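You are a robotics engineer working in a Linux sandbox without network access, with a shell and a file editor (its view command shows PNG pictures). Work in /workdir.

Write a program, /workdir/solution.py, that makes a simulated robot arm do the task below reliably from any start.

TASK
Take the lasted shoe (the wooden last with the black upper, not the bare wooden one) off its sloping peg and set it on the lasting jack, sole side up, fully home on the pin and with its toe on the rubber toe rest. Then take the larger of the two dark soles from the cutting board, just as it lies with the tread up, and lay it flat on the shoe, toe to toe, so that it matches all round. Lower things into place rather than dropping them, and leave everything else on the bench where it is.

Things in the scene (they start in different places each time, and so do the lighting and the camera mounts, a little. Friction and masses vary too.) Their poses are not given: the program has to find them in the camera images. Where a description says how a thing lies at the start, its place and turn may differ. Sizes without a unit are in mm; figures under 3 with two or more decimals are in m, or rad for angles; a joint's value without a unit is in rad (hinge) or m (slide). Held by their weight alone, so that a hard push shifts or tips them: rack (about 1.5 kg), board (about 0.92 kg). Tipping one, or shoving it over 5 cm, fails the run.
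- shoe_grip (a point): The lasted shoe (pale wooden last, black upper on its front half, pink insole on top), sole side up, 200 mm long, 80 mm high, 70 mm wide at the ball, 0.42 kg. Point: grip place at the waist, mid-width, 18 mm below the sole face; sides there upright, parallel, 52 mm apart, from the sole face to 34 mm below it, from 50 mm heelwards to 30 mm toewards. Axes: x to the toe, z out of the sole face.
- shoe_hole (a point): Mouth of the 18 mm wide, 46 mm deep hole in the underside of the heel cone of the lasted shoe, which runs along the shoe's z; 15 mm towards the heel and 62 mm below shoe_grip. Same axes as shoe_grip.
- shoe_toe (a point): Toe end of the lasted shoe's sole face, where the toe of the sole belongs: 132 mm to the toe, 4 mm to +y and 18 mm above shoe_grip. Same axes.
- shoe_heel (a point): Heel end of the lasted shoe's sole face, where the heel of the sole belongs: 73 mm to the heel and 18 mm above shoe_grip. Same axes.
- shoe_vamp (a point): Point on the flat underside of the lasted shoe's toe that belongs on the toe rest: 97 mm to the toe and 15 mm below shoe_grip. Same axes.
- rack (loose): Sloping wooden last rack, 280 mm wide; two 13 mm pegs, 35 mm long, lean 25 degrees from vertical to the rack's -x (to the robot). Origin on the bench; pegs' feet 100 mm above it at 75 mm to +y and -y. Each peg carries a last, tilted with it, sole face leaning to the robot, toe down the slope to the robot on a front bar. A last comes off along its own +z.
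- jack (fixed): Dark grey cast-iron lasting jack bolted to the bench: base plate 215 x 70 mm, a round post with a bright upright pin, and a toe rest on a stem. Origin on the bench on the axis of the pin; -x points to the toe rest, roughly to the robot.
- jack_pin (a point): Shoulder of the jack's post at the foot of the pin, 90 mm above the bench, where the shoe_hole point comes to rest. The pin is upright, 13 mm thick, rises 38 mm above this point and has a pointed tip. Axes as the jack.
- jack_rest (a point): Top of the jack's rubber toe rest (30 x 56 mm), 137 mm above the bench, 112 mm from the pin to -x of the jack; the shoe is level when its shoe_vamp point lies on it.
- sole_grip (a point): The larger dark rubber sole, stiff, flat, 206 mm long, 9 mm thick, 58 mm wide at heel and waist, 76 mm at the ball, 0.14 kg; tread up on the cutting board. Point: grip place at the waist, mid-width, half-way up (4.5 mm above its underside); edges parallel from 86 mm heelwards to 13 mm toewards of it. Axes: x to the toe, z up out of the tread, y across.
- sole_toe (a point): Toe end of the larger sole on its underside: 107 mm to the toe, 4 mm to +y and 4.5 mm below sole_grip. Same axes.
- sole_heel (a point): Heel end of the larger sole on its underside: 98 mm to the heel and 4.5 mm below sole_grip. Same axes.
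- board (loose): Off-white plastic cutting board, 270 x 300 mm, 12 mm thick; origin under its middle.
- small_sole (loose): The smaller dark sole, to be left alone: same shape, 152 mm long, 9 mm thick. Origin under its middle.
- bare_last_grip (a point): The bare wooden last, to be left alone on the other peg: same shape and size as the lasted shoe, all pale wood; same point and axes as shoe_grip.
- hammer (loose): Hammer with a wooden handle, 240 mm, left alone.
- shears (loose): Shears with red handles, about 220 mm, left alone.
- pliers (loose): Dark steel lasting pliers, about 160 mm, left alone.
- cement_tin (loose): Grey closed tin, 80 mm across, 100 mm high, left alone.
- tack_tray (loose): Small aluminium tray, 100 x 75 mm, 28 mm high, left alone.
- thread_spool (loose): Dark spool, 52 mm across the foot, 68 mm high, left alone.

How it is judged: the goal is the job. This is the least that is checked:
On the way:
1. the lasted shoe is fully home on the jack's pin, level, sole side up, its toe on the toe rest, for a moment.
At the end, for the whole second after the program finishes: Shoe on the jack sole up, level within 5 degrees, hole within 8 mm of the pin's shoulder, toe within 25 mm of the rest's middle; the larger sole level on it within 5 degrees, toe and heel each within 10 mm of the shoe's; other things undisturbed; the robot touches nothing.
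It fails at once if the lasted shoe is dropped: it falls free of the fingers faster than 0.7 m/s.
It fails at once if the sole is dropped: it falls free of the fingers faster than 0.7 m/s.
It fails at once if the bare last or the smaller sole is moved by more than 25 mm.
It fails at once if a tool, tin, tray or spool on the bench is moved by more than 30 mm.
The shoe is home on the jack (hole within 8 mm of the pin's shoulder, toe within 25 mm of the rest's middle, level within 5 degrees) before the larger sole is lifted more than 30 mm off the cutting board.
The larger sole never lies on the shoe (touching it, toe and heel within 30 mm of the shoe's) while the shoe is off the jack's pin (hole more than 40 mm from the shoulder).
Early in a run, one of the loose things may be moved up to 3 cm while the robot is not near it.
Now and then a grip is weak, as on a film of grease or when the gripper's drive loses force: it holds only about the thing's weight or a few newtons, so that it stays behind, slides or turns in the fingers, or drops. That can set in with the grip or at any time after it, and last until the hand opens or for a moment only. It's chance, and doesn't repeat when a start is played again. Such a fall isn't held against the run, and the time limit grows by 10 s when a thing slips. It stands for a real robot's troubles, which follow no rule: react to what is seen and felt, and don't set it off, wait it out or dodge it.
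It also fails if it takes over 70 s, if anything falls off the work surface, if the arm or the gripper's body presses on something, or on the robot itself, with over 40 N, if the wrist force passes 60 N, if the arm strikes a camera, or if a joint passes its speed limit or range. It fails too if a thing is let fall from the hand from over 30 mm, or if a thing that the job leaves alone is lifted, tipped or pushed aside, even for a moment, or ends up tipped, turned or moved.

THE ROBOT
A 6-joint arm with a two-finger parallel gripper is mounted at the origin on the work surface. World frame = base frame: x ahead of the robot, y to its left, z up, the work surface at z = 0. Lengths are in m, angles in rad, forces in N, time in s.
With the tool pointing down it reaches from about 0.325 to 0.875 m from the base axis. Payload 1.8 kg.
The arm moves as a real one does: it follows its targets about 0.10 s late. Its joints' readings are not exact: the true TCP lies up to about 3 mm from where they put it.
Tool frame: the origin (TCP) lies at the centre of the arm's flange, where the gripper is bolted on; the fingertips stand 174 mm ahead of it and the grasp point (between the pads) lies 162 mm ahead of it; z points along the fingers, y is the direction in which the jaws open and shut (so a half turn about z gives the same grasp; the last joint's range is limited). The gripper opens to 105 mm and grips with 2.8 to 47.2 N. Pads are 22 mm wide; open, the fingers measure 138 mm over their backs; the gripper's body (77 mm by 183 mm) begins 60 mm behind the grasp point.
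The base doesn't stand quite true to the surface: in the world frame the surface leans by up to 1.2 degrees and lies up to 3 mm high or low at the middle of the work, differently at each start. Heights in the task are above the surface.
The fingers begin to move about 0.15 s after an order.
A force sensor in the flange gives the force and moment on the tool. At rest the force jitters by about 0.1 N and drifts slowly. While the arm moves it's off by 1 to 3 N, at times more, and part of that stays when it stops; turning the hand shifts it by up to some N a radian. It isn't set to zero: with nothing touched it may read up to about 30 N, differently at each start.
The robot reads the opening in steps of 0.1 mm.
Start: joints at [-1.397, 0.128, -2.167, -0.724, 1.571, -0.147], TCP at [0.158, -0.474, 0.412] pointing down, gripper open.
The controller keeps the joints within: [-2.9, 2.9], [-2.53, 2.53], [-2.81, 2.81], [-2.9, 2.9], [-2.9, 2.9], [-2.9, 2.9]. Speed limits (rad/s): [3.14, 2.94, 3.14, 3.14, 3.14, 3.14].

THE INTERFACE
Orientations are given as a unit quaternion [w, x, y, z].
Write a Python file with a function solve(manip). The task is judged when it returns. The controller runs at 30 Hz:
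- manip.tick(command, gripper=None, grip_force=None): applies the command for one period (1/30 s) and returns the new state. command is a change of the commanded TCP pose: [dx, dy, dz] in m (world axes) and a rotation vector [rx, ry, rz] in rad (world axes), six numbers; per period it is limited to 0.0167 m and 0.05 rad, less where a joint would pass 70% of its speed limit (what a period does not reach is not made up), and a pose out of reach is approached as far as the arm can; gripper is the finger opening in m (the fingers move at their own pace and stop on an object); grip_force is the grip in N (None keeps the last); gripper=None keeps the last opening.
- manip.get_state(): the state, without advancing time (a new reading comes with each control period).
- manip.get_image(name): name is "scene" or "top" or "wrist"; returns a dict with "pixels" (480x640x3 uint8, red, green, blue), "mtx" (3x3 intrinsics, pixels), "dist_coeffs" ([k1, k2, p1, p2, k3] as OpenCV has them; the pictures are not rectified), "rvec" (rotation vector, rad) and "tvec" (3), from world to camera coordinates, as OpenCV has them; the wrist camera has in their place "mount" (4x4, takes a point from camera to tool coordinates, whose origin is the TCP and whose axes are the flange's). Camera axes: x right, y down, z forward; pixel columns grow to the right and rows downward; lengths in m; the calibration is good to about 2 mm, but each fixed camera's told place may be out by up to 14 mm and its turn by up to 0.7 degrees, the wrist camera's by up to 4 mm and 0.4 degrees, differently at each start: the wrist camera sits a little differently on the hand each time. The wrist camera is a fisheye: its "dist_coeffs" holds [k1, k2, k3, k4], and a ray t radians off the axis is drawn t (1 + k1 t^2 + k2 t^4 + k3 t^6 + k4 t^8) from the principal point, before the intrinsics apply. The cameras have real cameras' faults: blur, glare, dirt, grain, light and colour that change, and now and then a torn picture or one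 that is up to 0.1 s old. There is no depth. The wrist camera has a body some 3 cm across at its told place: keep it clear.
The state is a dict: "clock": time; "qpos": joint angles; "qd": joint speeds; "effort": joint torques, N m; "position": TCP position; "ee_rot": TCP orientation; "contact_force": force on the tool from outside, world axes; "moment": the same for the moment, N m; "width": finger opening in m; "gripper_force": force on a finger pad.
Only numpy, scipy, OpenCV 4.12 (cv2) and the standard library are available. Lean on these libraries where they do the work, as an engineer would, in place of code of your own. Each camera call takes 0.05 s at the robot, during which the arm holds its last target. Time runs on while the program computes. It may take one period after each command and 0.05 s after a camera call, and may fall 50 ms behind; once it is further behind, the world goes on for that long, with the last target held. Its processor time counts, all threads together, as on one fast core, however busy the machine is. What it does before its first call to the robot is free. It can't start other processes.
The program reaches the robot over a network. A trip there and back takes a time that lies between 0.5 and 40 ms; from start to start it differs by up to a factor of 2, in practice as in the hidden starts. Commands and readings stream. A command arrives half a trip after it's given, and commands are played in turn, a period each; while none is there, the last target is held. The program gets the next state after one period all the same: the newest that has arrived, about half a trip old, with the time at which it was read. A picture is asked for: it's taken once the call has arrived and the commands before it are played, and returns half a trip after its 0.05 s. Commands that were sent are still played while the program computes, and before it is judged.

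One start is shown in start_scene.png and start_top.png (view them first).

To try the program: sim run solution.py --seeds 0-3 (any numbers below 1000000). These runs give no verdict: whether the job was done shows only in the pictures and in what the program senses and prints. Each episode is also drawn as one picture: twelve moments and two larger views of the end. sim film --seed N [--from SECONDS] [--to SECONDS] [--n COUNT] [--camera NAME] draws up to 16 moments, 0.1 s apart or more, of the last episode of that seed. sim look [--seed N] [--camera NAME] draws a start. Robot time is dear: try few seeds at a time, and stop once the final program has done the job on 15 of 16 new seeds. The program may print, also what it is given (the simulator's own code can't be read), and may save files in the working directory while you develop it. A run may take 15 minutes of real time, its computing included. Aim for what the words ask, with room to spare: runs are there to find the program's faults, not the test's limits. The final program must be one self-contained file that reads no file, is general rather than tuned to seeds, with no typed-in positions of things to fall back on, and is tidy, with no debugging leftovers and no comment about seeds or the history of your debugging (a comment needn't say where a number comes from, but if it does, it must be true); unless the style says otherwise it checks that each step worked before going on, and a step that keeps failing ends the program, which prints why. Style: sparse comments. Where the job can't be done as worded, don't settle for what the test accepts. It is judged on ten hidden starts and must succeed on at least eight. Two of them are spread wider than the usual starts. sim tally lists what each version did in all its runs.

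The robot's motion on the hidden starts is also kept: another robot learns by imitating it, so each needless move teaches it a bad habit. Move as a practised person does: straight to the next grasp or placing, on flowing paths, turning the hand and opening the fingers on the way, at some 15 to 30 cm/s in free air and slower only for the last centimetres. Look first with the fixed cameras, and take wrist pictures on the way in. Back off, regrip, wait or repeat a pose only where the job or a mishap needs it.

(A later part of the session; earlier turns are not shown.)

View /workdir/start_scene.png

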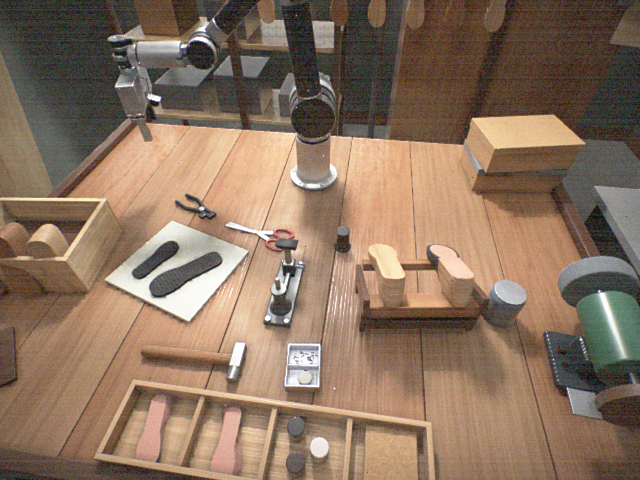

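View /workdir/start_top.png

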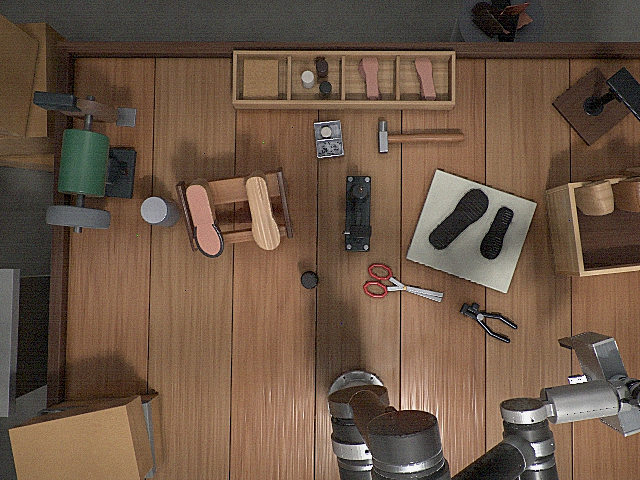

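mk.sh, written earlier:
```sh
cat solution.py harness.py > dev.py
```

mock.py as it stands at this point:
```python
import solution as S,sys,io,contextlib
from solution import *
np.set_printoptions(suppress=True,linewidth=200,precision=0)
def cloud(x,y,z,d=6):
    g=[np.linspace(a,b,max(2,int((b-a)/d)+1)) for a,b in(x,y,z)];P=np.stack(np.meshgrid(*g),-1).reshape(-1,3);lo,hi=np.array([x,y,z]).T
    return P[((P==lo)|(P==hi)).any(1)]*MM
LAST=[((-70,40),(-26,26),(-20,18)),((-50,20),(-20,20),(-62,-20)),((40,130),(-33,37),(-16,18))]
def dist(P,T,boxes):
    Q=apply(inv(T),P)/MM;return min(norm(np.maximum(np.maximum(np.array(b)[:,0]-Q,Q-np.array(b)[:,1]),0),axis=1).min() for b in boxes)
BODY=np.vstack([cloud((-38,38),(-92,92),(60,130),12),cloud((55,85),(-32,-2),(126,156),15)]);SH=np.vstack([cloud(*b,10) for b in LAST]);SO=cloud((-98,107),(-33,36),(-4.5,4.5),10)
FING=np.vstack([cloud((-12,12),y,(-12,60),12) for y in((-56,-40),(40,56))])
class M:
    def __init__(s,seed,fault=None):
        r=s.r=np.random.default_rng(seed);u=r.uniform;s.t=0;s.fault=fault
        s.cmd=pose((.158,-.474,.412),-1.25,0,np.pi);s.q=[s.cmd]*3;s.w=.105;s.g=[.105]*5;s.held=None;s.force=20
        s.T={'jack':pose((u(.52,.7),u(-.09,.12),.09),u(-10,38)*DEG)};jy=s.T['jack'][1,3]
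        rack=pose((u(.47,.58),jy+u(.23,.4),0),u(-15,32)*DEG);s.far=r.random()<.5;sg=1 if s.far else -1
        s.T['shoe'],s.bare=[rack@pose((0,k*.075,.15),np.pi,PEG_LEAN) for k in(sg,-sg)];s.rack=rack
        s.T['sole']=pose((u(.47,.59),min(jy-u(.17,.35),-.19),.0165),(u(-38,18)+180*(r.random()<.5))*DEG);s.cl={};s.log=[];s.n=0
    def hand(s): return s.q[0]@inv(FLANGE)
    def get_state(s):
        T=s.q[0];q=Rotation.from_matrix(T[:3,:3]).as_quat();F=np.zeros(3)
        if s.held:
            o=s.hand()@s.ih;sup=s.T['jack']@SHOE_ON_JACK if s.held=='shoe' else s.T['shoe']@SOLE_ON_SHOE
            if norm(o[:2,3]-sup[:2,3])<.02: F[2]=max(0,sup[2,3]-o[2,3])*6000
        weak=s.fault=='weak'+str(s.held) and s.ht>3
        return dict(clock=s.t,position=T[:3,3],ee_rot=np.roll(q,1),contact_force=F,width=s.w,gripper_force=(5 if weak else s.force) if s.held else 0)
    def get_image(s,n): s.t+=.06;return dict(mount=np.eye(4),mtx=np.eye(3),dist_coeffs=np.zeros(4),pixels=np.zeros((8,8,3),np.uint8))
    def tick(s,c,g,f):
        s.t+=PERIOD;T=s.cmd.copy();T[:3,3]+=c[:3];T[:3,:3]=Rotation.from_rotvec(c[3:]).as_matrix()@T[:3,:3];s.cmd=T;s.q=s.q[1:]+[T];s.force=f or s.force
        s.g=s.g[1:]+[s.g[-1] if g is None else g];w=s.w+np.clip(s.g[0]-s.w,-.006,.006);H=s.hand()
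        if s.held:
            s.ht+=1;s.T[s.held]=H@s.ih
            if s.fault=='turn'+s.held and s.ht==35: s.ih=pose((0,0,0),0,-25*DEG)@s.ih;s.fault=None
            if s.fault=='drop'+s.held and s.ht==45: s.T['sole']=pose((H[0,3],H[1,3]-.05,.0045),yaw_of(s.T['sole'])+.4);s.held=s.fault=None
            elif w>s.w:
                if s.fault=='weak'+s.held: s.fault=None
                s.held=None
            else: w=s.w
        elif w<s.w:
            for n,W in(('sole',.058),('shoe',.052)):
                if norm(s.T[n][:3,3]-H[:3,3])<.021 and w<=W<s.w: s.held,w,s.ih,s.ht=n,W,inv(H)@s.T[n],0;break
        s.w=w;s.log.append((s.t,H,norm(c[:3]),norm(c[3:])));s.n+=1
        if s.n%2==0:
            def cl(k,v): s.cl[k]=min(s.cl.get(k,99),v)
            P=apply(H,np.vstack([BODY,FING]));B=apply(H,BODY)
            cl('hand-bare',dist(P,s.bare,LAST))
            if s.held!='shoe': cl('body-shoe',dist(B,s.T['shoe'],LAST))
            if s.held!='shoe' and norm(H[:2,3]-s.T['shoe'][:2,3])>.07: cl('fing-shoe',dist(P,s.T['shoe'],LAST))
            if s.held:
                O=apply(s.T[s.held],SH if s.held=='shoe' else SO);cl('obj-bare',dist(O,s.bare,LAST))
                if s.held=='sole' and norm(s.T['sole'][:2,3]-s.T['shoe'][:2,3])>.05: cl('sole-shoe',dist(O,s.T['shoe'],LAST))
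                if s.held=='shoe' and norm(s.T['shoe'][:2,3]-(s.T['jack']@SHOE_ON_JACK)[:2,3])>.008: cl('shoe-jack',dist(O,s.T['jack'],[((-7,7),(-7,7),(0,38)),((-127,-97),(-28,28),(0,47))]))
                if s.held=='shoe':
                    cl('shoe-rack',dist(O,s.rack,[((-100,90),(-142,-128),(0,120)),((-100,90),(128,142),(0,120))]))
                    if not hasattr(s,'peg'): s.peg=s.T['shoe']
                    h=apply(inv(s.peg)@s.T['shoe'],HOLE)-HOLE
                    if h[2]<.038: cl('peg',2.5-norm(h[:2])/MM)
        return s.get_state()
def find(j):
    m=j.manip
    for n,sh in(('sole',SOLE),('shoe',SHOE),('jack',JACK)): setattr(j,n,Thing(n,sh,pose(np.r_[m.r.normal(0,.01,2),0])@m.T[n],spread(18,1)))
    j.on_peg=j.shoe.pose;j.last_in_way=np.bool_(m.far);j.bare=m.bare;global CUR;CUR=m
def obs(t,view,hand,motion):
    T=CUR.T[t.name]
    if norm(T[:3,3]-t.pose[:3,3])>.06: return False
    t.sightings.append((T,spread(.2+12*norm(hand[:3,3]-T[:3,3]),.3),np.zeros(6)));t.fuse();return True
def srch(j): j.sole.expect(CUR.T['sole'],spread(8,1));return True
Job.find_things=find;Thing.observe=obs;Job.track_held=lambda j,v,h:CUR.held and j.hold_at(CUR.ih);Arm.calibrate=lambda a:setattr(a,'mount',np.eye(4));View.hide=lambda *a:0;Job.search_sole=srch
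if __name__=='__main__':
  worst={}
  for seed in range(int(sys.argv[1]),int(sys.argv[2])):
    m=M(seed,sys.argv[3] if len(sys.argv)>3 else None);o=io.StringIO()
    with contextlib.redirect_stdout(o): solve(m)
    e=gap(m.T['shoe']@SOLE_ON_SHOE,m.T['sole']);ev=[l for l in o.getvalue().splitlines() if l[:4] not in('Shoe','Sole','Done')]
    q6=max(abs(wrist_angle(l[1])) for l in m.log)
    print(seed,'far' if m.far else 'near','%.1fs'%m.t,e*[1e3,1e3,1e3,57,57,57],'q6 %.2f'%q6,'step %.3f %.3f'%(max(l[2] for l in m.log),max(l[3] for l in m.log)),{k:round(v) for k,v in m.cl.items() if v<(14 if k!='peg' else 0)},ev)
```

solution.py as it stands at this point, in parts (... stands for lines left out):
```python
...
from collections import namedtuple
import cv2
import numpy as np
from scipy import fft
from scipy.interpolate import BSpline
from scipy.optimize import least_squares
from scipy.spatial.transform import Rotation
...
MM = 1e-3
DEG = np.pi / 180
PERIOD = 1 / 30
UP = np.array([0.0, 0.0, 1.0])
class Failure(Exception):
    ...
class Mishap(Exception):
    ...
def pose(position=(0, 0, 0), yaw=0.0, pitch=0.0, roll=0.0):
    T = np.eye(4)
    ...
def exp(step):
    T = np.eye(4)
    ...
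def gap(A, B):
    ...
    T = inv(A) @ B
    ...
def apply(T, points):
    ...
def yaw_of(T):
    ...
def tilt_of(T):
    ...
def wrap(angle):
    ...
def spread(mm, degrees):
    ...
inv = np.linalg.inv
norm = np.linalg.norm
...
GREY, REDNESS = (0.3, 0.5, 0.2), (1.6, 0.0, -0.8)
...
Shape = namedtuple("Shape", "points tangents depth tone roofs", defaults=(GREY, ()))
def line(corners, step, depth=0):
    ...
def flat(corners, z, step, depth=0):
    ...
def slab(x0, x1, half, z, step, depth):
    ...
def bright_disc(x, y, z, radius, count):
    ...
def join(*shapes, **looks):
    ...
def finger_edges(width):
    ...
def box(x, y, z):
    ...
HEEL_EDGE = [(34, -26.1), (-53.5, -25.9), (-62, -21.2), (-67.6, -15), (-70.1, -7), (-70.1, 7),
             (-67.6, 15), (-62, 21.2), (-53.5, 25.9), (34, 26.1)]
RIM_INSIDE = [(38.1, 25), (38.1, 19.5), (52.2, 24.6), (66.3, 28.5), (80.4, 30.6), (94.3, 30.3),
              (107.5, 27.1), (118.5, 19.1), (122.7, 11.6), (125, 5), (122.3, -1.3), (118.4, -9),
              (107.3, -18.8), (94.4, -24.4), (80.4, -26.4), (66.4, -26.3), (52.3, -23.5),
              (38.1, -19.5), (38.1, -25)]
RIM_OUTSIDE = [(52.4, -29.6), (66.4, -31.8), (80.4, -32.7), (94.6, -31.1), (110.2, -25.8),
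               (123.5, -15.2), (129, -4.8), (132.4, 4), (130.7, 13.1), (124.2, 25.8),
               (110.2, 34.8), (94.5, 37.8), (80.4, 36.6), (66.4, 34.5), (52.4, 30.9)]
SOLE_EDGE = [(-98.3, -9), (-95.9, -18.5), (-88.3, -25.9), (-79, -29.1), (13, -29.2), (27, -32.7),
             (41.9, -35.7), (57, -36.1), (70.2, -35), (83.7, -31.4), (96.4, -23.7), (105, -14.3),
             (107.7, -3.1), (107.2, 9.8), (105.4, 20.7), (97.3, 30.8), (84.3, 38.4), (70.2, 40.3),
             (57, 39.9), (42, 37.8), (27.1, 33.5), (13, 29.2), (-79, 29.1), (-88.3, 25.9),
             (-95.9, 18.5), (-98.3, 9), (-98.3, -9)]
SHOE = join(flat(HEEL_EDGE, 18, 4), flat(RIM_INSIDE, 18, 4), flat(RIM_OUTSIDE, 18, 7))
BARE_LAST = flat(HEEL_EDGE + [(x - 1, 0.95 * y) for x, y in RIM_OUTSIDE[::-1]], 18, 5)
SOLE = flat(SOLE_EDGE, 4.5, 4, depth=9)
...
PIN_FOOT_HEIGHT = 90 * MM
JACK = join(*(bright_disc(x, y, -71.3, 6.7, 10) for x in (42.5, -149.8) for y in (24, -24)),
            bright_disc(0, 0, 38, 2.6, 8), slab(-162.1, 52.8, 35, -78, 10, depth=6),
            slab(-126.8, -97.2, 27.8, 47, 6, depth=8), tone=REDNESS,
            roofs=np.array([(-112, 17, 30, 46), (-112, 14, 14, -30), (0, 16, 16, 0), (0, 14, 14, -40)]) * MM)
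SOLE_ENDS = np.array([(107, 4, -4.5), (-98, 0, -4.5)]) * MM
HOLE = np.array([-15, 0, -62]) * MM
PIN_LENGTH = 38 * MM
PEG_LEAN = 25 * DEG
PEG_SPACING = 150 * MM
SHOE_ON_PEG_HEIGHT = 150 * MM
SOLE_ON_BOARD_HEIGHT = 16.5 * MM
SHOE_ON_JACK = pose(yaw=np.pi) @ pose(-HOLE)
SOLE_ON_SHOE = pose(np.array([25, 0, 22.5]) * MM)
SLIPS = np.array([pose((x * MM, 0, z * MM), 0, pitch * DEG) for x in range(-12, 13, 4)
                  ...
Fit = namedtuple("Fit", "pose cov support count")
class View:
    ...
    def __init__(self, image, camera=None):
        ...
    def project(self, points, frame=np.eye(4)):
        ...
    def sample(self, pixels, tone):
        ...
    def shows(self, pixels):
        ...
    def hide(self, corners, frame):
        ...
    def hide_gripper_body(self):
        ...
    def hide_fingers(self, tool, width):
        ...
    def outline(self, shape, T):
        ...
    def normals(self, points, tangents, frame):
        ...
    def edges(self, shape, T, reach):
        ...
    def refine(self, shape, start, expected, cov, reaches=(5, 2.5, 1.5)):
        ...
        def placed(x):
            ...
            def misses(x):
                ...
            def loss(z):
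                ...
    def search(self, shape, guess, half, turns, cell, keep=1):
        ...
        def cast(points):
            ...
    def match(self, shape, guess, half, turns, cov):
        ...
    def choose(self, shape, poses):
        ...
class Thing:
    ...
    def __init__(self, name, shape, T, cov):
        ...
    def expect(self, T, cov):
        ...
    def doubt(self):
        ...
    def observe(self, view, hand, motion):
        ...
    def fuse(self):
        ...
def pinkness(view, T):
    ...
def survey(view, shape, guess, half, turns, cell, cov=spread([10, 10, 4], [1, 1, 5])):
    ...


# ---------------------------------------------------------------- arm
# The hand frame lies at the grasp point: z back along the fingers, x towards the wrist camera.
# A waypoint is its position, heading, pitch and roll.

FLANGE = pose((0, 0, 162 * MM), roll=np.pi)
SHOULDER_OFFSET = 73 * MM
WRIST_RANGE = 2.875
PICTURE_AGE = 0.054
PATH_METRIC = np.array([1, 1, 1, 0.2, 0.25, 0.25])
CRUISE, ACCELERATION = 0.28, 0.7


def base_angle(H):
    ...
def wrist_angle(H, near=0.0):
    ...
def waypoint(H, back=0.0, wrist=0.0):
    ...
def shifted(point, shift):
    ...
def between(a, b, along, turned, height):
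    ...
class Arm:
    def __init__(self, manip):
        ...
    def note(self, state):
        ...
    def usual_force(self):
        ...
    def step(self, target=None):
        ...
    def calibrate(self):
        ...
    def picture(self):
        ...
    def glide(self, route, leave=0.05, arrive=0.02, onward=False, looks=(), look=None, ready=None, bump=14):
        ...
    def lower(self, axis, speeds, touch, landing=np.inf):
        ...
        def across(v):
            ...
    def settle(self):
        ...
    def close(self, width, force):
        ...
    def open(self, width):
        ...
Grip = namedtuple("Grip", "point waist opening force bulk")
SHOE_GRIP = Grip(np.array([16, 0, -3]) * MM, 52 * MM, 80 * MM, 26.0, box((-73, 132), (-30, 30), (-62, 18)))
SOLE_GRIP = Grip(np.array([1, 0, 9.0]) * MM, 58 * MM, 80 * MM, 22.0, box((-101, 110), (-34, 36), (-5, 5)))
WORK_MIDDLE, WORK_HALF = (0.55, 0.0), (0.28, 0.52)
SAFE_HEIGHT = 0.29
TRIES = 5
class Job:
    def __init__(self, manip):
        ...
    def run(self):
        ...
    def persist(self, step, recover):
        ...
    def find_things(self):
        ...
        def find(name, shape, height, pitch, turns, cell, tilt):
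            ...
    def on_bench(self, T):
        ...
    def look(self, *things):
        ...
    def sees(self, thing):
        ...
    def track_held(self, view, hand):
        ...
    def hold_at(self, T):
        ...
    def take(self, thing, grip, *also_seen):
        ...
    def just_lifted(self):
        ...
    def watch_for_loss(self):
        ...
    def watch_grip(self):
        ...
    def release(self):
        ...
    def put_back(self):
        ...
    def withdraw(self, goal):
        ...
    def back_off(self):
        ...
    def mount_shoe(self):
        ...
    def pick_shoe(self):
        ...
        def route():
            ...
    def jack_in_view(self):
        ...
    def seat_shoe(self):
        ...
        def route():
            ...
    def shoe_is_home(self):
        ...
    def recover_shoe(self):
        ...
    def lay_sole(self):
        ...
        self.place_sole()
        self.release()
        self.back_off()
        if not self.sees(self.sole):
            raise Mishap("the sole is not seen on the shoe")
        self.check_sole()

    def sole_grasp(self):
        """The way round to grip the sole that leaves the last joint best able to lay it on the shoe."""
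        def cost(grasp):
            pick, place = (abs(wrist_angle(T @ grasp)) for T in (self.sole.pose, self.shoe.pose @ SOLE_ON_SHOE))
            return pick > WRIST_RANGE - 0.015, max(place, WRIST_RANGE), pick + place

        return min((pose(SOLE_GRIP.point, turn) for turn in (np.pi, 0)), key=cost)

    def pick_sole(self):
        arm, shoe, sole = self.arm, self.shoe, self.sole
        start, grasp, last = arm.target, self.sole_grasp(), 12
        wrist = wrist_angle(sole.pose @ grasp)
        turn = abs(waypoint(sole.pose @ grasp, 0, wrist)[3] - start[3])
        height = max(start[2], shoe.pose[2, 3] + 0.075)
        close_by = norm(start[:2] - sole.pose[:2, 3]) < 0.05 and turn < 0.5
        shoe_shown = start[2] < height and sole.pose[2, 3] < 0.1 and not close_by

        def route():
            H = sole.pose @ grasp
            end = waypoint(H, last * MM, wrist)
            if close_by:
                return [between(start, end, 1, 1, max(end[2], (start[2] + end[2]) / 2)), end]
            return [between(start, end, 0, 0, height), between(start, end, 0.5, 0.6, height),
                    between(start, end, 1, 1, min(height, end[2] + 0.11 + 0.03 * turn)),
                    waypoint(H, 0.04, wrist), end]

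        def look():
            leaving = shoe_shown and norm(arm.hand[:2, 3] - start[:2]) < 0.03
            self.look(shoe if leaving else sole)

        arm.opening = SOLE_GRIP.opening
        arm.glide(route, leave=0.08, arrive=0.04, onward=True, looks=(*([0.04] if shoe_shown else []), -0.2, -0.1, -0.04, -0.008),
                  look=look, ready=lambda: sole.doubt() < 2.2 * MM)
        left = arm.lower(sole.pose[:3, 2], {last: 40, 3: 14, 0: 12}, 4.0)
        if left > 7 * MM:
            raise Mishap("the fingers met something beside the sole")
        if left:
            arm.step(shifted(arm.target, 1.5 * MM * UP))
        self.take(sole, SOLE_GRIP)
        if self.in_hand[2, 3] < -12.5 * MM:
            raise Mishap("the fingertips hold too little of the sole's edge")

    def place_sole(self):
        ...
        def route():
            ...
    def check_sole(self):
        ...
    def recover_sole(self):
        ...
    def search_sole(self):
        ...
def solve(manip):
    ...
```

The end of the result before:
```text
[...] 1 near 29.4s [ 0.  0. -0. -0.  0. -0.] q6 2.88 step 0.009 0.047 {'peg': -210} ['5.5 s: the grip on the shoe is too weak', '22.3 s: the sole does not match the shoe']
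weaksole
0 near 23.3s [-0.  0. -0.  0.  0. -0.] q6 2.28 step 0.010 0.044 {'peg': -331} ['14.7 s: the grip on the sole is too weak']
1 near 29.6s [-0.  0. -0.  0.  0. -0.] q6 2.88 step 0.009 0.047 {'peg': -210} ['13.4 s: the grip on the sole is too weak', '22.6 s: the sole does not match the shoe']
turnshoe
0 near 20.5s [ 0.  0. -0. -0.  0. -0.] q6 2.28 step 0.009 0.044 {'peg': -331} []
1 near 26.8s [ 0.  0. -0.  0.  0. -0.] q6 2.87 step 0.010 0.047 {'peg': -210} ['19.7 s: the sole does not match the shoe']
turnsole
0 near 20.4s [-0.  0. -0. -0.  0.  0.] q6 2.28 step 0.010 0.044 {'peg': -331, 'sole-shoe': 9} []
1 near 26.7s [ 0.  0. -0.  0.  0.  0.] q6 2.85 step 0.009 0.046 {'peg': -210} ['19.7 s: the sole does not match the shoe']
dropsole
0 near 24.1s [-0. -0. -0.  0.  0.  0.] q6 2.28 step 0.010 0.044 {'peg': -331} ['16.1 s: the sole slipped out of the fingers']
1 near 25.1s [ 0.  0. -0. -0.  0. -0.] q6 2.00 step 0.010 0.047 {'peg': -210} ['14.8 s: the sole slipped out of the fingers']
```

```bash
cd /workdir; sed -i "s/if h\[2\]<.038:/if h[2]<.038 and norm(h[:2])<.02 and norm(s.T['shoe'][:2,3]-s.peg[:2,3])<.04:/; s/cl('peg',2.5-norm(h\[:2\])\/MM)/cl('peg',2.5-norm(h[:2])\/MM)/" mock.py; cat > t5.py <<'E'
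from mock import *
for sd in(9,33):
    m=M(sd);T0=dict(m.T);solve(m);print(m.cl)
    print([(k,T[:3,3]*1e3,round(yaw_of(T)/DEG)) for k,T in T0.items()])
    for t,H,_,_ in m.log[::3]:
        d=dist(apply(H,BODY),m.T['shoe'],LAST)
        if t>8 and d<25: print('%.1f'%t,H[:3,3]*1e3,round(yaw_of(H)/DEG),round(d))
E
python3 t5.py
```

```text
Shoe: hole 0.0 mm beside and -0.7 mm above the pin's foot, tilt 0.0 deg, turn 0.0 deg
Sole: toe 0.2 mm and heel 0.2 mm from the shoe's, tilt 0.0 deg
Done: the shoe is home on the jack and the sole lies on it.
{'hand-bare': np.float64(43.76060994714425), 'body-shoe': np.float64(0.0), 'fing-shoe': np.float64(0.0), 'obj-bare': np.float64(79.99999999999983), 'shoe-jack': np.float64(26.092083983662476), 'shoe-rack': np.float64(15.999999999999957), 'peg': np.float64(1.466776460023867), 'sole-shoe': np.float64(39.70999778146103)}
[('jack', array([677., -30.,  90.]), 19), ('shoe', array([591., 256., 150.]), -152), ('sole', array([ 580., -205.,   16.]), 166)]
11.4 [ 580. -204.  115.] -14 6
11.5 [ 579. -204.   93.] -14 0
11.6 [ 579. -204.   76.] -14 0
11.7 [ 579. -204.   63.] -14 0
11.8 [ 579. -204.   54.] -14 0
12.0 [ 579. -204.   46.] -14 0
12.1 [ 579. -204.   40.] -14 0
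12.2 [ 579. -204.   36.] -14 0
12.3 [ 579. -204.   33.] -14 0
12.4 [ 579. -204.   30.] -14 0
12.5 [ 579. -204.   29.] -14 0
12.6 [ 579. -204.   27.] -14 0
12.7 [ 579. -204.   26.] -14 0
12.8 [ 579. -204.   26.] -14 0
12.9 [ 579. -204.   26.] -14 0
13.0 [ 579. -204.   26.] -14 0
13.1 [ 579. -204.   26.] -14 0
13.2 [ 579. -204.   30.] -14 0
13.3 [ 579. -204.   39.] -13 0
13.5 [ 579. -204.   51.] -13 0
13.6 [ 580. -203.   67.] -13 0
13.7 [ 580. -202.   90.] -13 0
13.8 [ 581. -200.  118.] -13 8
Shoe: hole 0.0 mm beside and -0.7 mm above the pin's foot, tilt 0.0 deg, turn 0.0 deg
Sole: toe 0.2 mm and heel 0.2 mm from the shoe's, tilt 0.0 deg
Done: the shoe is home on the jack and the sole lies on it.
{'hand-bare': np.float64(43.78419154099588), 'body-shoe': np.float64(12.542683041672753), 'fing-shoe': np.float64(12.542683041672753), 'obj-bare': np.float64(79.99999999999999), 'shoe-jack': np.float64(27.723293342093058), 'shoe-rack': np.float64(15.999999999999844), 'peg': np.float64(1.466776460023749), 'sole-shoe': np.float64(51.16504124508377)}
[('jack', array([600.,  29.,  90.]), 34), ('shoe', array([500., 285., 150.]), -178), ('sole', array([ 535., -190.,   16.]), 171)]
11.6 [ 534. -190.  119.] -9 18
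11.7 [ 534. -190.   96.] -9 16
11.8 [ 534. -190.   78.] -9 16
11.9 [ 534. -190.   65.] -9 16
12.0 [ 534. -190.   55.] -9 16
12.2 [ 534. -190.   47.] -9 16
12.3 [ 534. -190.   41.] -9 16
12.4 [ 534. -190.   38.] -9 16
12.5 [ 534. -190.   34.] -9 16
12.6 [ 534. -190.   31.] -9 16
12.7 [ 534. -190.   29.] -9 16
12.8 [ 534. -190.   28.] -9 16
12.9 [ 534. -190.   26.] -9 16
13.0 [ 534. -190.   25.] -9 16
13.1 [ 534. -190.   26.] -9 16
13.2 [ 534. -190.   26.] -9 16
13.3 [ 534. -190.   26.] -9 16
13.4 [ 534. -190.   28.] -9 16
13.5 [ 534. -190.   35.] -9 16
13.7 [ 534. -189.   46.] -9 15
13.8 [ 534. -189.   61.] -9 15
13.9 [ 535. -187.   81.] -9 14
14.0 [ 535. -185.  108.] -8 12
```

```bash
cd /workdir; python3 - <<'E'
s=open('solution.py').read()
i=s.index("    def sole_grasp(");j=s.index("    def pick_sole(")
s=s[:i]+'''    def sole_grasp(self):
        """A grip that the last joint can reach and lay on the shoe, with the gripper's body clear of the shoe."""
        sole, shoe = self.sole.pose, self.shoe.pose

        def wrist_cost(grasp):
            pick, place = (abs(wrist_angle(T @ grasp)) for T in (sole, shoe @ SOLE_ON_SHOE))
            return pick > WRIST_RANGE - 0.015, max(place, WRIST_RANGE), pick + place

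        def room(grasp):
            outline = apply(inv(sole @ grasp) @ shoe, SHOE.points)
            return min(norm(np.maximum(abs(outline[:, :2]) - BODY_HALF, 0), axis=1).min(), 15 * MM)

        heelwards = [0] if sole[2, 3] > shoe[2, 3] else [0, 15, 30, 45]
        ways = [max((pose(SOLE_GRIP.point - [d * MM, 0, 0], turn) for d in heelwards), key=room)
                for turn in (np.pi, 0)]
        return min(ways, key=wrist_cost)

'''+s[j:]
s=s.replace("SHOULDER_OFFSET =","BODY_HALF = np.array([39, 92]) * MM\nSHOULDER_OFFSET =",1)
open('solution.py','w').write(s)
s=open('mock.py').read()
s=s.replace("if norm(s.T[n][:3,3]-H[:3,3])<.021","if norm((s.T[n][:3,3]-H[:3,3])*[.3,.3,1])<.021")
open('mock.py','w').write(s)
E
python3 mock.py 9 10; python3 mock.py 33 34; sh mk.sh; sim run dev.py --seeds 6,7,10,12 | grep -v "jack NO\|shoe NO s0.00"
```

```text
9 near 17.3s [ 0.  0. -0.  0.  0.  0.] q6 0.51 step 0.009 0.031 {'body-shoe': 11, 'fing-shoe': 11} []
33 near 17.7s [ 0.  0. -0.  0.  0.  0.] q6 0.71 step 0.010 0.034 {} []
seed 6: ran (28.79 s, 0.46 s of it while the program computed)
  peaks (forces smoothed over 0.04 s; joint_speed as a share of its limit): {'wrist_N': 12.33, 'joint_speed': 0.48}
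  printed:
      3.08 #2 shoe ok s0.63 n61 [ 505.7  443.4  145.2 -164.5   24.6   -2.4] -> [ 496.8  425.9  156.4 -164.1   24.6   -1.2] d9.4 23ms
      3.08 #2 jack ok s0.77 n92 [599.5 -74.2 120.5  12.7   0.9   0.3] -> [599.3 -75.5 120.1  12.7   0.5   0.2] d6.7 20ms
      3.81 #3 shoe ok s0.86 n68 [ 479.   408.6  154.  -164.3   25.3   -0.1] -> [ 480.5  410.4  153.4 -164.    24.9   -0.9] d4.6 9ms
      3.81 #3 jack ok s0.71 n89 [595.7 -74.1 118.2  12.9   0.7   0. ] -> [598.1 -75.  119.7  12.7   0.6   0.1] d5.6 10ms
      4.33 #4 shoe ok s0.77 n108 [ 479.   410.2  158.4 -162.8   24.5    0.5] -> [ 479.5  410.6  156.1 -163.1   24.5   -0.3] d2.9 11ms
      4.75 #5 shoe ok s0.96 n101 [ 477.7  409.2  154.9 -164.2   24.8   -0.5] -> [ 478.2  409.3  155.4 -163.8   24.8   -0.6] d2.3 7ms
      5.65 lower left 0.0 Fmax [0.7 0.5 0.9] took 0.5 at [465.3 405.1 147.2] from [459.5 403.8 159.5]
      6.10 #6 held s0.83 n50 [ 14.9   0.    0.3 179.9  -0.4   0. ] 11ms err [ 0.7 -0.8  0.5]
      6.49 #7 held s0.92 n61 [  11.5    0.   -12.4 -180.    -1.1    0. ] 51ms err [ 5.  -0.4 -1.8]
    6.6 s: the grip on the shoe is too weak
      7.54 lower left 0.0 Fmax [3.3 3.4 6.6] took 1.0 at [468.  405.3 148.2] from [455.5 403.1 169.1]
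      8.69 #8 shoe ok s0.83 n75 [ 478.6  408.6  153.8 -163.8   25.2   -0.9] -> [ 478.6  408.6  153.8 -163.8   25.1   -0.9] d1.6 19ms
      8.78 #9 shoe ok s0.92 n82 [ 478.5  408.2  154.  -163.8   23.9   -0.1] -> [ 478.5  408.4  153.8 -163.8   24.5   -0.6] d1.1 6ms
      8.93 #10 shoe ok s0.91 n84 [ 478.5  408.2  153.7 -163.9   24.7   -0. ] -> [ 478.5  408.4  153.8 -163.9   24.6   -0.5] d0.9 11ms
      9.83 lower left 0.0 Fmax [0.9 0.5 0.8] took 0.5 at [465.4 404.  145.3] from [459.8 402.8 158. ]
      10.29 #11 held s0.83 n50 [  15.7    0.     1.3 -179.8   -0.3    0. ] 11ms err [ 0.7 -0.8  0.3]
    10.4 s: the grip on the shoe is too weak
      10.56 lower left 0.0 Fmax [1.  1.  1.7] took 0.2 at [466.  404.4 145.4] from [463.7 404.7 147.7]
      11.71 #12 shoe ok s0.92 n85 [ 478.3  407.5  154.  -164.1   24.5    0.2] -> [ 478.2  407.6  153.9 -164.1   24.6   -0.4] d1.5 11ms
      11.80 #13 shoe ok s0.90 n85 [ 478.5  407.7  153.8 -164.1   24.4   -0. ] -> [ 478.3  407.7  153.9 -164.1   24.5   -0.3] d1.0 11ms
      11.95 #14 shoe ok s0.91 n86 [ 478.3  407.6  153.  -164.1   24.4   -0. ] -> [ 478.3  407.6  153.6 -164.1   24.5   -0.3] d0.9 11ms
      12.85 lower left 0.0 Fmax [0.6 0.9 0.7] took 0.5 at [465.2 403.2 145.1] from [459.6 402.2 157.9]
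      13.31 #15 held s0.78 n47 [ 16.    0.    1.5 179.9   0.2   0. ] 7ms err [ 0.7 -0.8  0.3]
      13.69 #16 held s0.83 n50 [  15.8    0.     0.9 -179.6   -0.3    0. ] 11ms err [ 4.9 -0.5 -3.1]
      15.45 #17 held s0.65 n39 [  15.7    0.    -0.2 -179.9    0.4    0. ] 11ms err [-7.3 15.2  5.4]
      15.45 #17 jack ok s0.80 n99 [598.6 -78.5 117.   11.9   0.5   0.3] -> [598.2 -77.3 118.5  12.3   0.6   0.2] d4.0 12ms
      15.77 #18 held s0.27 n31 [ 15.5   0.   -0.1 179.9   0.6   0. ] 68ms err [-6.3 17.8  7.6]
      15.77 #18 jack ok s0.84 n81 [599.  -77.7 116.9  12.2   0.2   0.4] -> [598.7 -77.5 117.8  12.3   0.5   0.2] d3.0 12ms
      16.40 #19 held s0.68 n41 [  15.2    0.     0.5 -180.     1.     0. ] 12ms err [-1.7  4.2  3.6]
      18.43 lower left 5.1 Fmax [ 4.   1.7 11.6] took 1.7 at [571.5 -84.8 149.8] from [569.9 -84.1 197.9]
      18.78 #20 shoe NO s0.43 n22 [ 585.   -78.2  156.4 -167.7   -0.6   -0. ] -> [ 586.3  -81.6  149.9 -167.8   -0.2   -0. ] d3.0 15ms
      19.61 #21 shoe ok s0.79 n77 [ 587.6  -81.1  153.3 -167.8    1.1   -0.1] -> [ 587.6  -81.2  153.  -167.8    0.9   -0.1] d1.4 19ms
    Shoe: hole 4.8 mm beside and 3.5 mm above the pin's foot, tilt 1.5 deg, turn -0.1 deg
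      20.02 #22 shoe ok s0.76 n82 [ 587.7  -82.   158.7 -168.5    3.9   -0.2] -> [ 587.5  -81.1  154.2 -168.     2.1   -0.1] d1.3 12ms
      20.58 #23 sole ok s0.91 n94 [ 565.3 -311.5   22.4 -179.    -0.5   -0.1] -> [ 564.9 -312.2   20.5 -179.    -0.5   -0.1] d4.3 20ms
      20.97 #24 sole ok s0.84 n97 [ 560.7 -312.5   15.7 -178.8   -0.6   -0.1] -> [ 562.2 -312.4   18.  -178.9   -0.5   -0.1] d3.1 12ms
      21.32 #25 sole ok s0.99 n106 [ 561.1 -312.1   14.7 -178.8   -0.7   -0.1] -> [ 561.5 -312.3   16.6 -178.8   -0.6   -0.1] d2.2 11ms
      21.68 #26 sole ok s0.99 n90 [ 561.1 -312.    14.5 -178.8   -0.7   -0.1] -> [ 561.3 -312.2   15.5 -178.8   -0.6   -0.1] d1.5 12ms
      22.48 lower left 0.0 Fmax [0.5 0.7 0.5] took 0.6 at [ 559.2 -312.    24.9] from [ 560.6 -312.3   36.7]
      22.90 #27 held s0.83 n67 [   2.5    0.    -8.  -179.9   -0.2    0. ] 8ms err [-1.3 -0.3 -0.3]
      23.22 #28 held s0.83 n67 [   2.6    0.    -7.9 -179.8   -0.6    0. ] 7ms err [ 0.2 -1.8 -7.6]
      24.38 #29 held s0.79 n64 [   2.8    0.    -7.8 -179.8   -0.9    0. ] 12ms err [  0.4 -14.6   4. ]
      24.38 #29 shoe ok s0.63 n69 [ 590.3  -69.2  163.4 -167.9    2.4    0. ] -> [ 587.9  -81.   155.  -168.1    2.    -0.1] d1.3 15ms
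      24.96 #30 held s0.79 n64 [   2.7    0.    -7.4 -179.8   -0.8    0. ] 8ms err [ 1.3 -3.7 11. ]
      26.32 lower left 1.3 Fmax [ 6.8  1.7 13.4] took 1.1 at [560.3 -87.2 182.3] from [559.2 -87.1 197.8]
      27.42 #31 sole ok s0.99 n101 [ 562.8  -86.6  174.3 -168.4   -0.4    0. ] -> [ 562.8  -86.6  174.6 -168.4    0.    -0. ] d1.7 16ms
    Sole: toe 0.9 mm and heel 2.8 mm from the shoe's, tilt 2.0 deg
    Done: the shoe is home on the jack and the sole lies on it.
    log 227862 inway True q6 [-36.8  20.5]
seed 7: ran (21.47 s, 0.28 s of it while the program computed)
  peaks (forces smoothed over 0.04 s; joint_speed as a share of its limit): {'wrist_N': 25.09, 'joint_speed': 0.47}
  printed:
      2.77 #2 shoe NO s0.58 n53 [ 528.7  331.8  146.4 -166.1   24.8   -1.2] -> [ 499.3  298.1  150.  -166.2   25.     0. ] d18.0 8ms
      2.77 #2 jack ok s0.67 n76 [689.1 -11.5 122.   11.4  -0.1  -0.4] -> [689.6 -11.8 120.9  11.4  -0.1  -0.3] d7.0 11ms
      3.50 #3 shoe ok s0.90 n69 [ 499.6  300.6  154.3 -166.7   25.1    1. ] -> [ 499.9  301.5  152.9 -166.6   25.     0.1] d5.3 11ms
      3.50 #3 jack ok s0.79 n87 [686.5  -8.8 122.3  12.1  -0.2   0.2] -> [688.4 -10.8 121.4  11.7  -0.1  -0.1] d5.7 7ms
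      4.03 #4 shoe ok s0.77 n108 [ 498.6  302.7  155.4 -166.2   25.3    0.1] -> [ 498.9  302.5  154.4 -166.3   25.     0.2] d3.0 7ms
      4.03 #4 jack ok s0.73 n92 [684.6  -5.  123.8  11.9   0.1   0.3] -> [687.5  -9.  121.8  11.8  -0.    0. ] d4.9 27ms
      4.46 #5 shoe ok s0.93 n97 [ 497.7  301.6  155.6 -167.1   24.9   -0.3] -> [ 498.2  301.7  155.2 -166.7   25.1   -0. ] d2.2 7ms
      4.46 #5 jack ok s0.73 n92 [684.9  -7.6 122.9  11.3   0.1   0.2] -> [687.   -9.1 122.   11.7  -0.    0. ] d4.4 15ms
      5.39 lower left 0.0 Fmax [0.7 0.4 0.8] took 0.5 at [485.6 297.9 146.6] from [479.1 297.2 159.2]
      5.85 #6 held s0.90 n54 [ 15.5   0.    1.8 179.8   0.3   0. ] 12ms err [ 1.2 -1.5  0.3]
      5.85 #6 jack ok s0.74 n92 [685.4  -9.4 119.8  11.8  -0.5   0.1] -> [686.7  -9.1 121.7  11.7  -0.1   0.1] d4.0 27ms
      6.24 #7 held s0.92 n59 [ 15.5   0.    1.5 179.8   0.4   0. ] 7ms err [ 3.4  0.5 -2.8]
      6.24 #7 jack ok s0.75 n97 [685.3  -8.4 120.5  11.8  -0.5   0.1] -> [686.5  -8.9 121.5  11.7  -0.2   0.1] d3.6 16ms
      7.67 #8 held s0.95 n61 [  15.3    0.     1.6 -180.    -0.2    0. ] 15ms err [-10.2  15.3   4.8]
      7.67 #8 jack ok s0.71 n80 [689.  -10.6 121.   11.4  -0.2   0.2] -> [687.6  -9.6 121.4  11.6  -0.2   0.1] d2.8 23ms
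      8.27 #9 held s0.90 n56 [  15.3    0.     1.8 -180.    -0.     0. ] 12ms err [-3.1  7.   4.9]
      10.33 lower left 3.7 Fmax [ 7.4  1.1 25.3] took 1.8 at [659.5 -16.5 150.1] from [657.7 -15.9 199.5]
      10.69 #10 shoe ok s0.95 n52 [ 674.3  -13.   149.8 -168.7    0.2    0.1] -> [ 674.4  -13.1  150.8 -168.6    0.2    0.1] d2.0 7ms
    Shoe: hole 1.8 mm beside and -2.5 mm above the pin's foot, tilt 0.2 deg, turn -0.3 deg
      11.12 #11 shoe ok s0.97 n70 [ 674.7  -13.3  151.3 -168.6   -0.1    0.1] -> [ 674.5  -13.2  151.  -168.6    0.1    0.1] d1.5 7ms
      12.35 #12 sole ok s0.80 n81 [ 492.6 -347.    11.4  -26.1   -0.1    0.2] -> [ 493.1 -346.7   13.2  -26.    -0.1    0.2] d4.6 15ms
      12.78 #13 sole NO s0.00 n0 [ 495.6 -346.7   13.2  -26.    -0.1    0.2] -> [ 493.1 -346.7   13.2  -26.    -0.1    0.2] d4.6 13ms
      13.10 #14 sole ok s0.90 n104 [ 495.5 -346.5   13.5  -26.1   -0.1    0.2] -> [ 495.1 -346.5   13.5  -26.1   -0.1    0.2] d2.6 11ms
      13.49 #15 sole ok s0.86 n83 [ 495.6 -346.3   12.2  -26.    -0.1    0.2] -> [ 495.5 -346.4   12.9  -26.    -0.1    0.2] d1.8 12ms
      14.32 lower left 0.0 Fmax [1.  1.  0.8] took 0.7 at [ 496.5 -346.8   23. ] from [ 496.2 -346.9   34.1]
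      14.76 #16 held s0.72 n62 [-0.8  0.  -9.6  0.1  0.3 -0. ] 3ms err [ 0.3 -0.3  0.2]
      15.08 #17 held s0.79 n68 [-0.6  0.  -9.6  0.1  0.3  0. ] 10ms err [ 1.6 -2.3 -5.5]
      17.48 #18 held s0.56 n48 [ -0.3   0.  -10.    0.4   0.9   0. ] 8ms err [-6.8 -7.9  5.2]
      17.48 #18 shoe ok s0.81 n38 [ 671.7  -13.1  158.3 -165.2    0.7    0.1] -> [ 674.6  -13.2  151.6 -168.6    0.1    0. ] d1.4 3ms
      18.10 #19 held s0.76 n65 [-0.9  0.  -9.9  0.1  0.4 -0. ] 11ms err [-6.3 -1.2  6. ]
      19.07 lower left 6.1 Fmax [2.7 0.9 5.1] took 0.7 at [649.5 -18.2 187.3] from [649.2 -18.4 197.9]
      20.17 #20 sole ok s0.85 n92 [ 650.7  -18.3  176.2 -168.7    0.7    0. ] -> [ 650.6  -18.3  176.7 -168.7    0.7    0. ] d2.0 7ms
    Sole: toe 1.0 mm and heel 2.0 mm from the shoe's, tilt 0.5 deg
    Done: the shoe is home on the jack and the sole lies on it.
    log 946365 inway False q6 [-19.5 160.7]
seed 10: ran (20.32 s, 0.5 s of it while the program computed)
  peaks (forces smoothed over 0.04 s; joint_speed as a share of its limit): {'wrist_N': 12.69, 'joint_speed': 0.36}
  printed:
      2.98 #2 shoe ok s1.00 n36 [600.1 326.9 149.4 166.2  24.9  -1.2] -> [599.  325.4 150.5 166.   24.9  -0.2] d9.7 37ms
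      2.98 #2 jack ok s0.67 n82 [638.6 -47.7 119.3   3.6   0.7  -0.1] -> [638.2 -47.6 119.7   3.7   0.4  -0. ] d6.2 43ms
      3.76 #3 shoe ok s0.93 n57 [595.9 327.4 151.7 165.6  24.9  -0.2] -> [596.9 327.2 150.7 165.7  24.9  -0.3] d4.5 27ms
      3.76 #3 jack ok s0.76 n93 [637.6 -44.5 115.7   3.8   0.6   0. ] -> [638.1 -46.4 118.5   3.7   0.5  -0. ] d5.0 28ms
      4.38 #4 shoe ok s0.80 n113 [596.2 325.  157.8 166.7  24.5   0.4] -> [596.5 325.5 154.9 166.5  24.6   0.1] d2.8 12ms
      4.80 #5 shoe ok s0.88 n92 [594.3 326.3 151.6 165.7  24.7  -0.4] -> [594.9 326.1 152.9 166.   24.7  -0.2] d2.2 7ms
      5.73 lower left 0.0 Fmax [0.8 0.5 0.7] took 0.5 at [581.7 329.4 144.4] from [575.9 330.8 157.2]
      6.20 #6 held s0.85 n51 [ 14.6   0.    0.3 179.7  -0.3   0. ] 7ms err [ 0.4 -0.4  0.2]
      6.59 #7 held s0.86 n55 [ 14.5   0.   -0.3 179.6  -0.4   0. ] 12ms err [ 5.4 -3.6 -3.3]
      8.02 #8 held s0.72 n46 [ 14.1   0.   -0.6 179.7  -0.3   0. ] 11ms err [-6.2 16.4  0. ]
      8.02 #8 jack ok s0.85 n100 [635.8 -46.9 115.9   3.2   0.1   0.3] -> [636.9 -46.9 117.6   3.6   0.4   0.1] d3.7 16ms
      8.35 #9 held s0.72 n44 [ 13.9   0.   -1.1 179.9  -0.8   0. ] 12ms err [-5.  15.1  8.5]
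      8.35 #9 jack ok s0.77 n75 [637.9 -48.1 115.2   2.9   0.4  -0.3] -> [637.3 -47.6 116.7   3.4   0.4  -0. ] d3.0 12ms
      8.94 #10 held s0.79 n48 [ 13.7   0.   -1.  179.8  -0.6   0. ] 7ms err [0.9 3.3 6.9]
      10.97 lower left 4.2 Fmax [ 3.4  0.9 14.6] took 1.7 at [609.7 -49.5 148.6] from [609.1 -49.3 197.8]
      11.33 #11 shoe ok s0.76 n42 [ 623.5  -48.3  146.7 -177.1    0.3    0.1] -> [ 623.5  -48.4  147.2 -177.     0.2    0.1] d2.1 7ms
    Shoe: hole 1.6 mm beside and -1.4 mm above the pin's foot, tilt 0.6 deg, turn -0.4 deg
      11.76 #12 shoe ok s0.42 n36 [ 641.5  -45.2  152.4 -177.3   -0.5    0.1] -> [ 623.5  -48.4  147.2 -176.9    0.1    0.1] d1.5 27ms
      12.39 #13 sole ok s0.91 n85 [ 506.2 -214.8   11.4  175.5   -0.4    0.1] -> [ 506.5 -214.5   12.9  175.5   -0.4    0.1] d4.3 11ms
      12.78 #14 sole ok s0.85 n104 [ 508.3 -212.8   16.4  175.5   -0.5    0.1] -> [ 507.6 -213.3   14.7  175.5   -0.4    0.1] d3.2 7ms
      13.11 #15 sole ok s0.96 n105 [ 508.2 -213.4   15.2  175.6   -0.6    0.1] -> [ 508.  -213.4   15.   175.6   -0.4    0.1] d2.2 11ms
      13.51 #16 sole ok s1.00 n92 [ 507.9 -213.2   13.1  175.6   -0.5    0.1] -> [ 507.9 -213.3   14.   175.6   -0.5    0.1] d1.5 11ms
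      14.38 lower left 0.0 Fmax [0.7 0.7 0.7] took 0.7 at [ 507.6 -213.2   24.3] from [ 507.1 -213.2   35.2]
      14.80 #17 held s0.79 n64 [   0.8    0.    -9.1 -179.7   -1.1    0. ] 7ms err [ 0.8 -0.5  0.4]
      15.12 #18 held s0.83 n67 [   0.9    0.    -8.6 -179.7   -1.3    0. ] 7ms err [ 1.2 -1.1 -5.7]
      16.16 #19 held s0.57 n46 [   1.1    0.    -9.  -179.8   -1.3    0. ] 11ms err [-7.7 -9.1  3.6]
      16.16 #19 shoe ok s0.82 n103 [ 627.   -46.7  148.5 -176.    -0.8   -0.3] -> [ 623.6  -48.4  147.4 -176.7   -0.1   -0. ] d1.4 8ms
      16.78 #20 held s0.80 n65 [   0.8    0.    -8.9 -179.7   -1.     0. ] 24ms err [-2.6 -1.6  4.5]
      17.88 lower left 4.5 Fmax [ 4.6  0.7 10. ] took 0.8 at [598.3 -50.  181.1] from [597.7 -49.9 192.9]
      18.98 #21 sole ok s0.98 n102 [ 599.4  -49.8  171.8 -177.    -0.5    0. ] -> [ 599.4  -49.9  172.  -177.    -0.4    0. ] d1.6 7ms
    Sole: toe 1.5 mm and heel 1.1 mm from the shoe's, tilt 0.3 deg
    Done: the shoe is home on the jack and the sole lies on it.
    log 374570 inway True q6 [-25.9  42.9]
seed 12: ran (22.25 s, 0.28 s of it while the program computed)
  peaks (forces smoothed over 0.04 s; joint_speed as a share of its limit): {'wrist_N': 5.72, 'joint_speed': 0.56}
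  printed:
      2.48 #2 shoe ok s0.85 n120 [ 586.9  173.   151.8 -169.5   25.3   -0.1] -> [ 586.7  174.   151.2 -169.4   25.2    0. ] d7.2 19ms
      2.48 #2 jack ok s0.68 n81 [608.1 -92.3 124.4   8.   -0.4  -0.5] -> [608.4 -91.3 122.3   8.1  -0.2  -0.3] d6.2 11ms
      3.17 #3 shoe ok s0.85 n80 [ 581.6  195.   151.4 -167.    25.1    1. ] -> [ 585.4  174.4  151.9 -169.    25.     0.3] d6.2 7ms
      3.17 #3 jack ok s0.75 n56 [612.7 -66.1 125.5   9.5  -0.5  -0.5] -> [608.2 -89.5 123.6   8.   -0.3  -0.4] d5.5 11ms
      3.74 #4 shoe ok s0.92 n130 [ 581.3  173.2  150.4 -169.6   25.6   -0.2] -> [ 582.3  173.4  150.5 -169.4   25.3    0.1] d2.8 11ms
      3.74 #4 jack ok s0.58 n38 [603.8 -88.4 125.1   9.   -0.   -0.2] -> [606.9 -88.  124.6   8.2  -0.2  -0.3] d4.6 15ms
      4.13 #5 shoe ok s0.92 n94 [ 580.4  173.1  152.  -169.4   25.2    0. ] -> [ 581.1  173.1  151.1 -169.4   25.3    0.1] d2.1 4ms
      4.13 #5 jack ok s0.79 n45 [602.6 -87.3 127.5   7.9  -0.1  -0. ] -> [605.9 -88.1 125.2   8.2  -0.2  -0.3] d4.0 4ms
      5.07 lower left 0.0 Fmax [0.7 1.  0.5] took 0.5 at [568.1 170.6 142.8] from [561.9 169.6 155.1]
      5.53 #6 held s0.87 n52 [  15.7    0.     2.2 -179.8   -0.     0. ] 7ms err [ 0.4 -0.1  0.4]
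      5.53 #6 jack ok s0.89 n40 [603.1 -87.3 125.7   7.6  -0.1  -0.2] -> [605.2 -88.2 125.4   8.1  -0.2  -0.2] d3.6 12ms
      5.92 #7 held s0.89 n54 [  15.6    0.     2.5 -179.7   -0.     0. ] 4ms err [ 3.   0.5 -2. ]
      5.92 #7 jack ok s0.94 n46 [602.9 -87.  126.4   7.6  -0.1  -0.2] -> [604.8 -88.2 125.5   8.   -0.2  -0.2] d3.3 7ms
      6.99 #8 held s0.79 n48 [  15.5    0.     2.6 -179.7   -0.3    0. ] 19ms err [-4.9 16.5 -0.4]
      6.99 #8 jack ok s0.63 n60 [605.3 -91.6 123.    8.   -0.6  -0.1] -> [605.2 -89.4 124.8   8.   -0.2  -0.2] d2.6 47ms
      7.58 #9 held s0.75 n45 [ 15.1   0.    0.8 179.9  -0.9   0. ] 9ms err [-1.2  6.   4.5]
      9.68 lower left 3.1 Fmax [2.5 1.9 5.7] took 1.8 at [576.  -93.8 153. ] from [574.9 -93.4 203.6]
      10.04 #10 shoe ok s0.55 n33 [ 589.6  -93.9  156.8 -171.5    0.6    0.3] -> [ 590.7  -91.4  154.5 -172.1    0.3    0.3] d1.1 11ms
    Shoe: hole 0.6 mm beside and -2.2 mm above the pin's foot, tilt 0.1 deg, turn -0.0 deg
      10.47 #11 shoe ok s0.69 n52 [ 591.2  -91.9  156.4 -172.4    1.2    0.3] -> [ 590.8  -91.4  154.7 -172.1    0.7    0.3] d1.0 14ms
      12.87 #12 sole ok s0.69 n86 [ 465.3 -415.8   25.    10.    -0.3   -0.2] -> [ 465.3 -415.7   23.1   10.    -0.2   -0.2] d3.8 20ms
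      13.32 #13 sole ok s0.78 n97 [ 464.7 -415.6   25.7    9.9   -0.3   -0.2] -> [ 465.  -415.7   24.3   10.    -0.3   -0.2] d2.8 7ms
      13.65 #14 sole ok s0.96 n106 [ 464.5 -416.1   24.2    9.6   -0.5   -0.2] -> [ 464.7 -416.    24.2    9.8   -0.3   -0.2] d2.0 12ms
      14.02 #15 sole ok s1.00 n94 [ 464.3 -416.1   21.4    9.6   -0.4   -0.2] -> [ 464.4 -416.    23.     9.7   -0.3   -0.2] d1.5 7ms
      14.82 lower left 0.0 Fmax [1.  0.6 1.2] took 0.6 at [ 465.3 -416.7   33.1] from [ 465.3 -415.8   44.3]
      15.24 #16 held s0.79 n64 [   1.1    0.    -9.6 -179.9   -0.7    0. ] 4ms err [-1.3 -0.7  0.5]
      15.57 #17 held s0.80 n65 [   1.2    0.    -9.3 -179.9   -0.9    0. ] 12ms err [-0.7 -2.2 -7.2]
      18.27 #18 held s0.73 n59 [   1.3    0.    -9.7 -179.8   -1.     0. ] 11ms err [-1.7 -9.1  2.8]
      18.27 #18 shoe ok s0.76 n65 [ 593.1  -87.9  151.4 -171.1   -0.     0.1] -> [ 590.9  -91.4  154.5 -172.1    0.6    0.3] d0.9 12ms
      18.86 #19 held s0.84 n68 [   1.3    0.    -9.6 -179.8   -0.8    0. ] 8ms err [-0.2 -3.4  6.7]
      19.86 lower left 5.7 Fmax [2.7 0.9 5.5] took 0.7 at [564.9 -95.1 189. ] from [564.2 -94.9 200.3]
      20.95 #20 sole ok s0.99 n104 [ 566.4  -94.5  178.8 -172.1    0.7    0.3] -> [ 566.4  -94.6  179.  -172.1    0.7    0.3] d1.6 12ms
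    Sole: toe 1.1 mm and heel 1.4 mm from the shoe's, tilt 0.2 deg
    Done: the shoe is home on the jack and the sole lies on it.
    log 932394 inway False q6 [-24.9 121.8]
seed 6 drawn, picture: /workdir/pics/film_26_6.png
seed 7 drawn, picture: /workdir/pics/film_26_7.png
seed 10 drawn, picture: /workdir/pics/film_26_10.png
seed 12 drawn, picture: /workdir/pics/film_26_12.png
4 run
```

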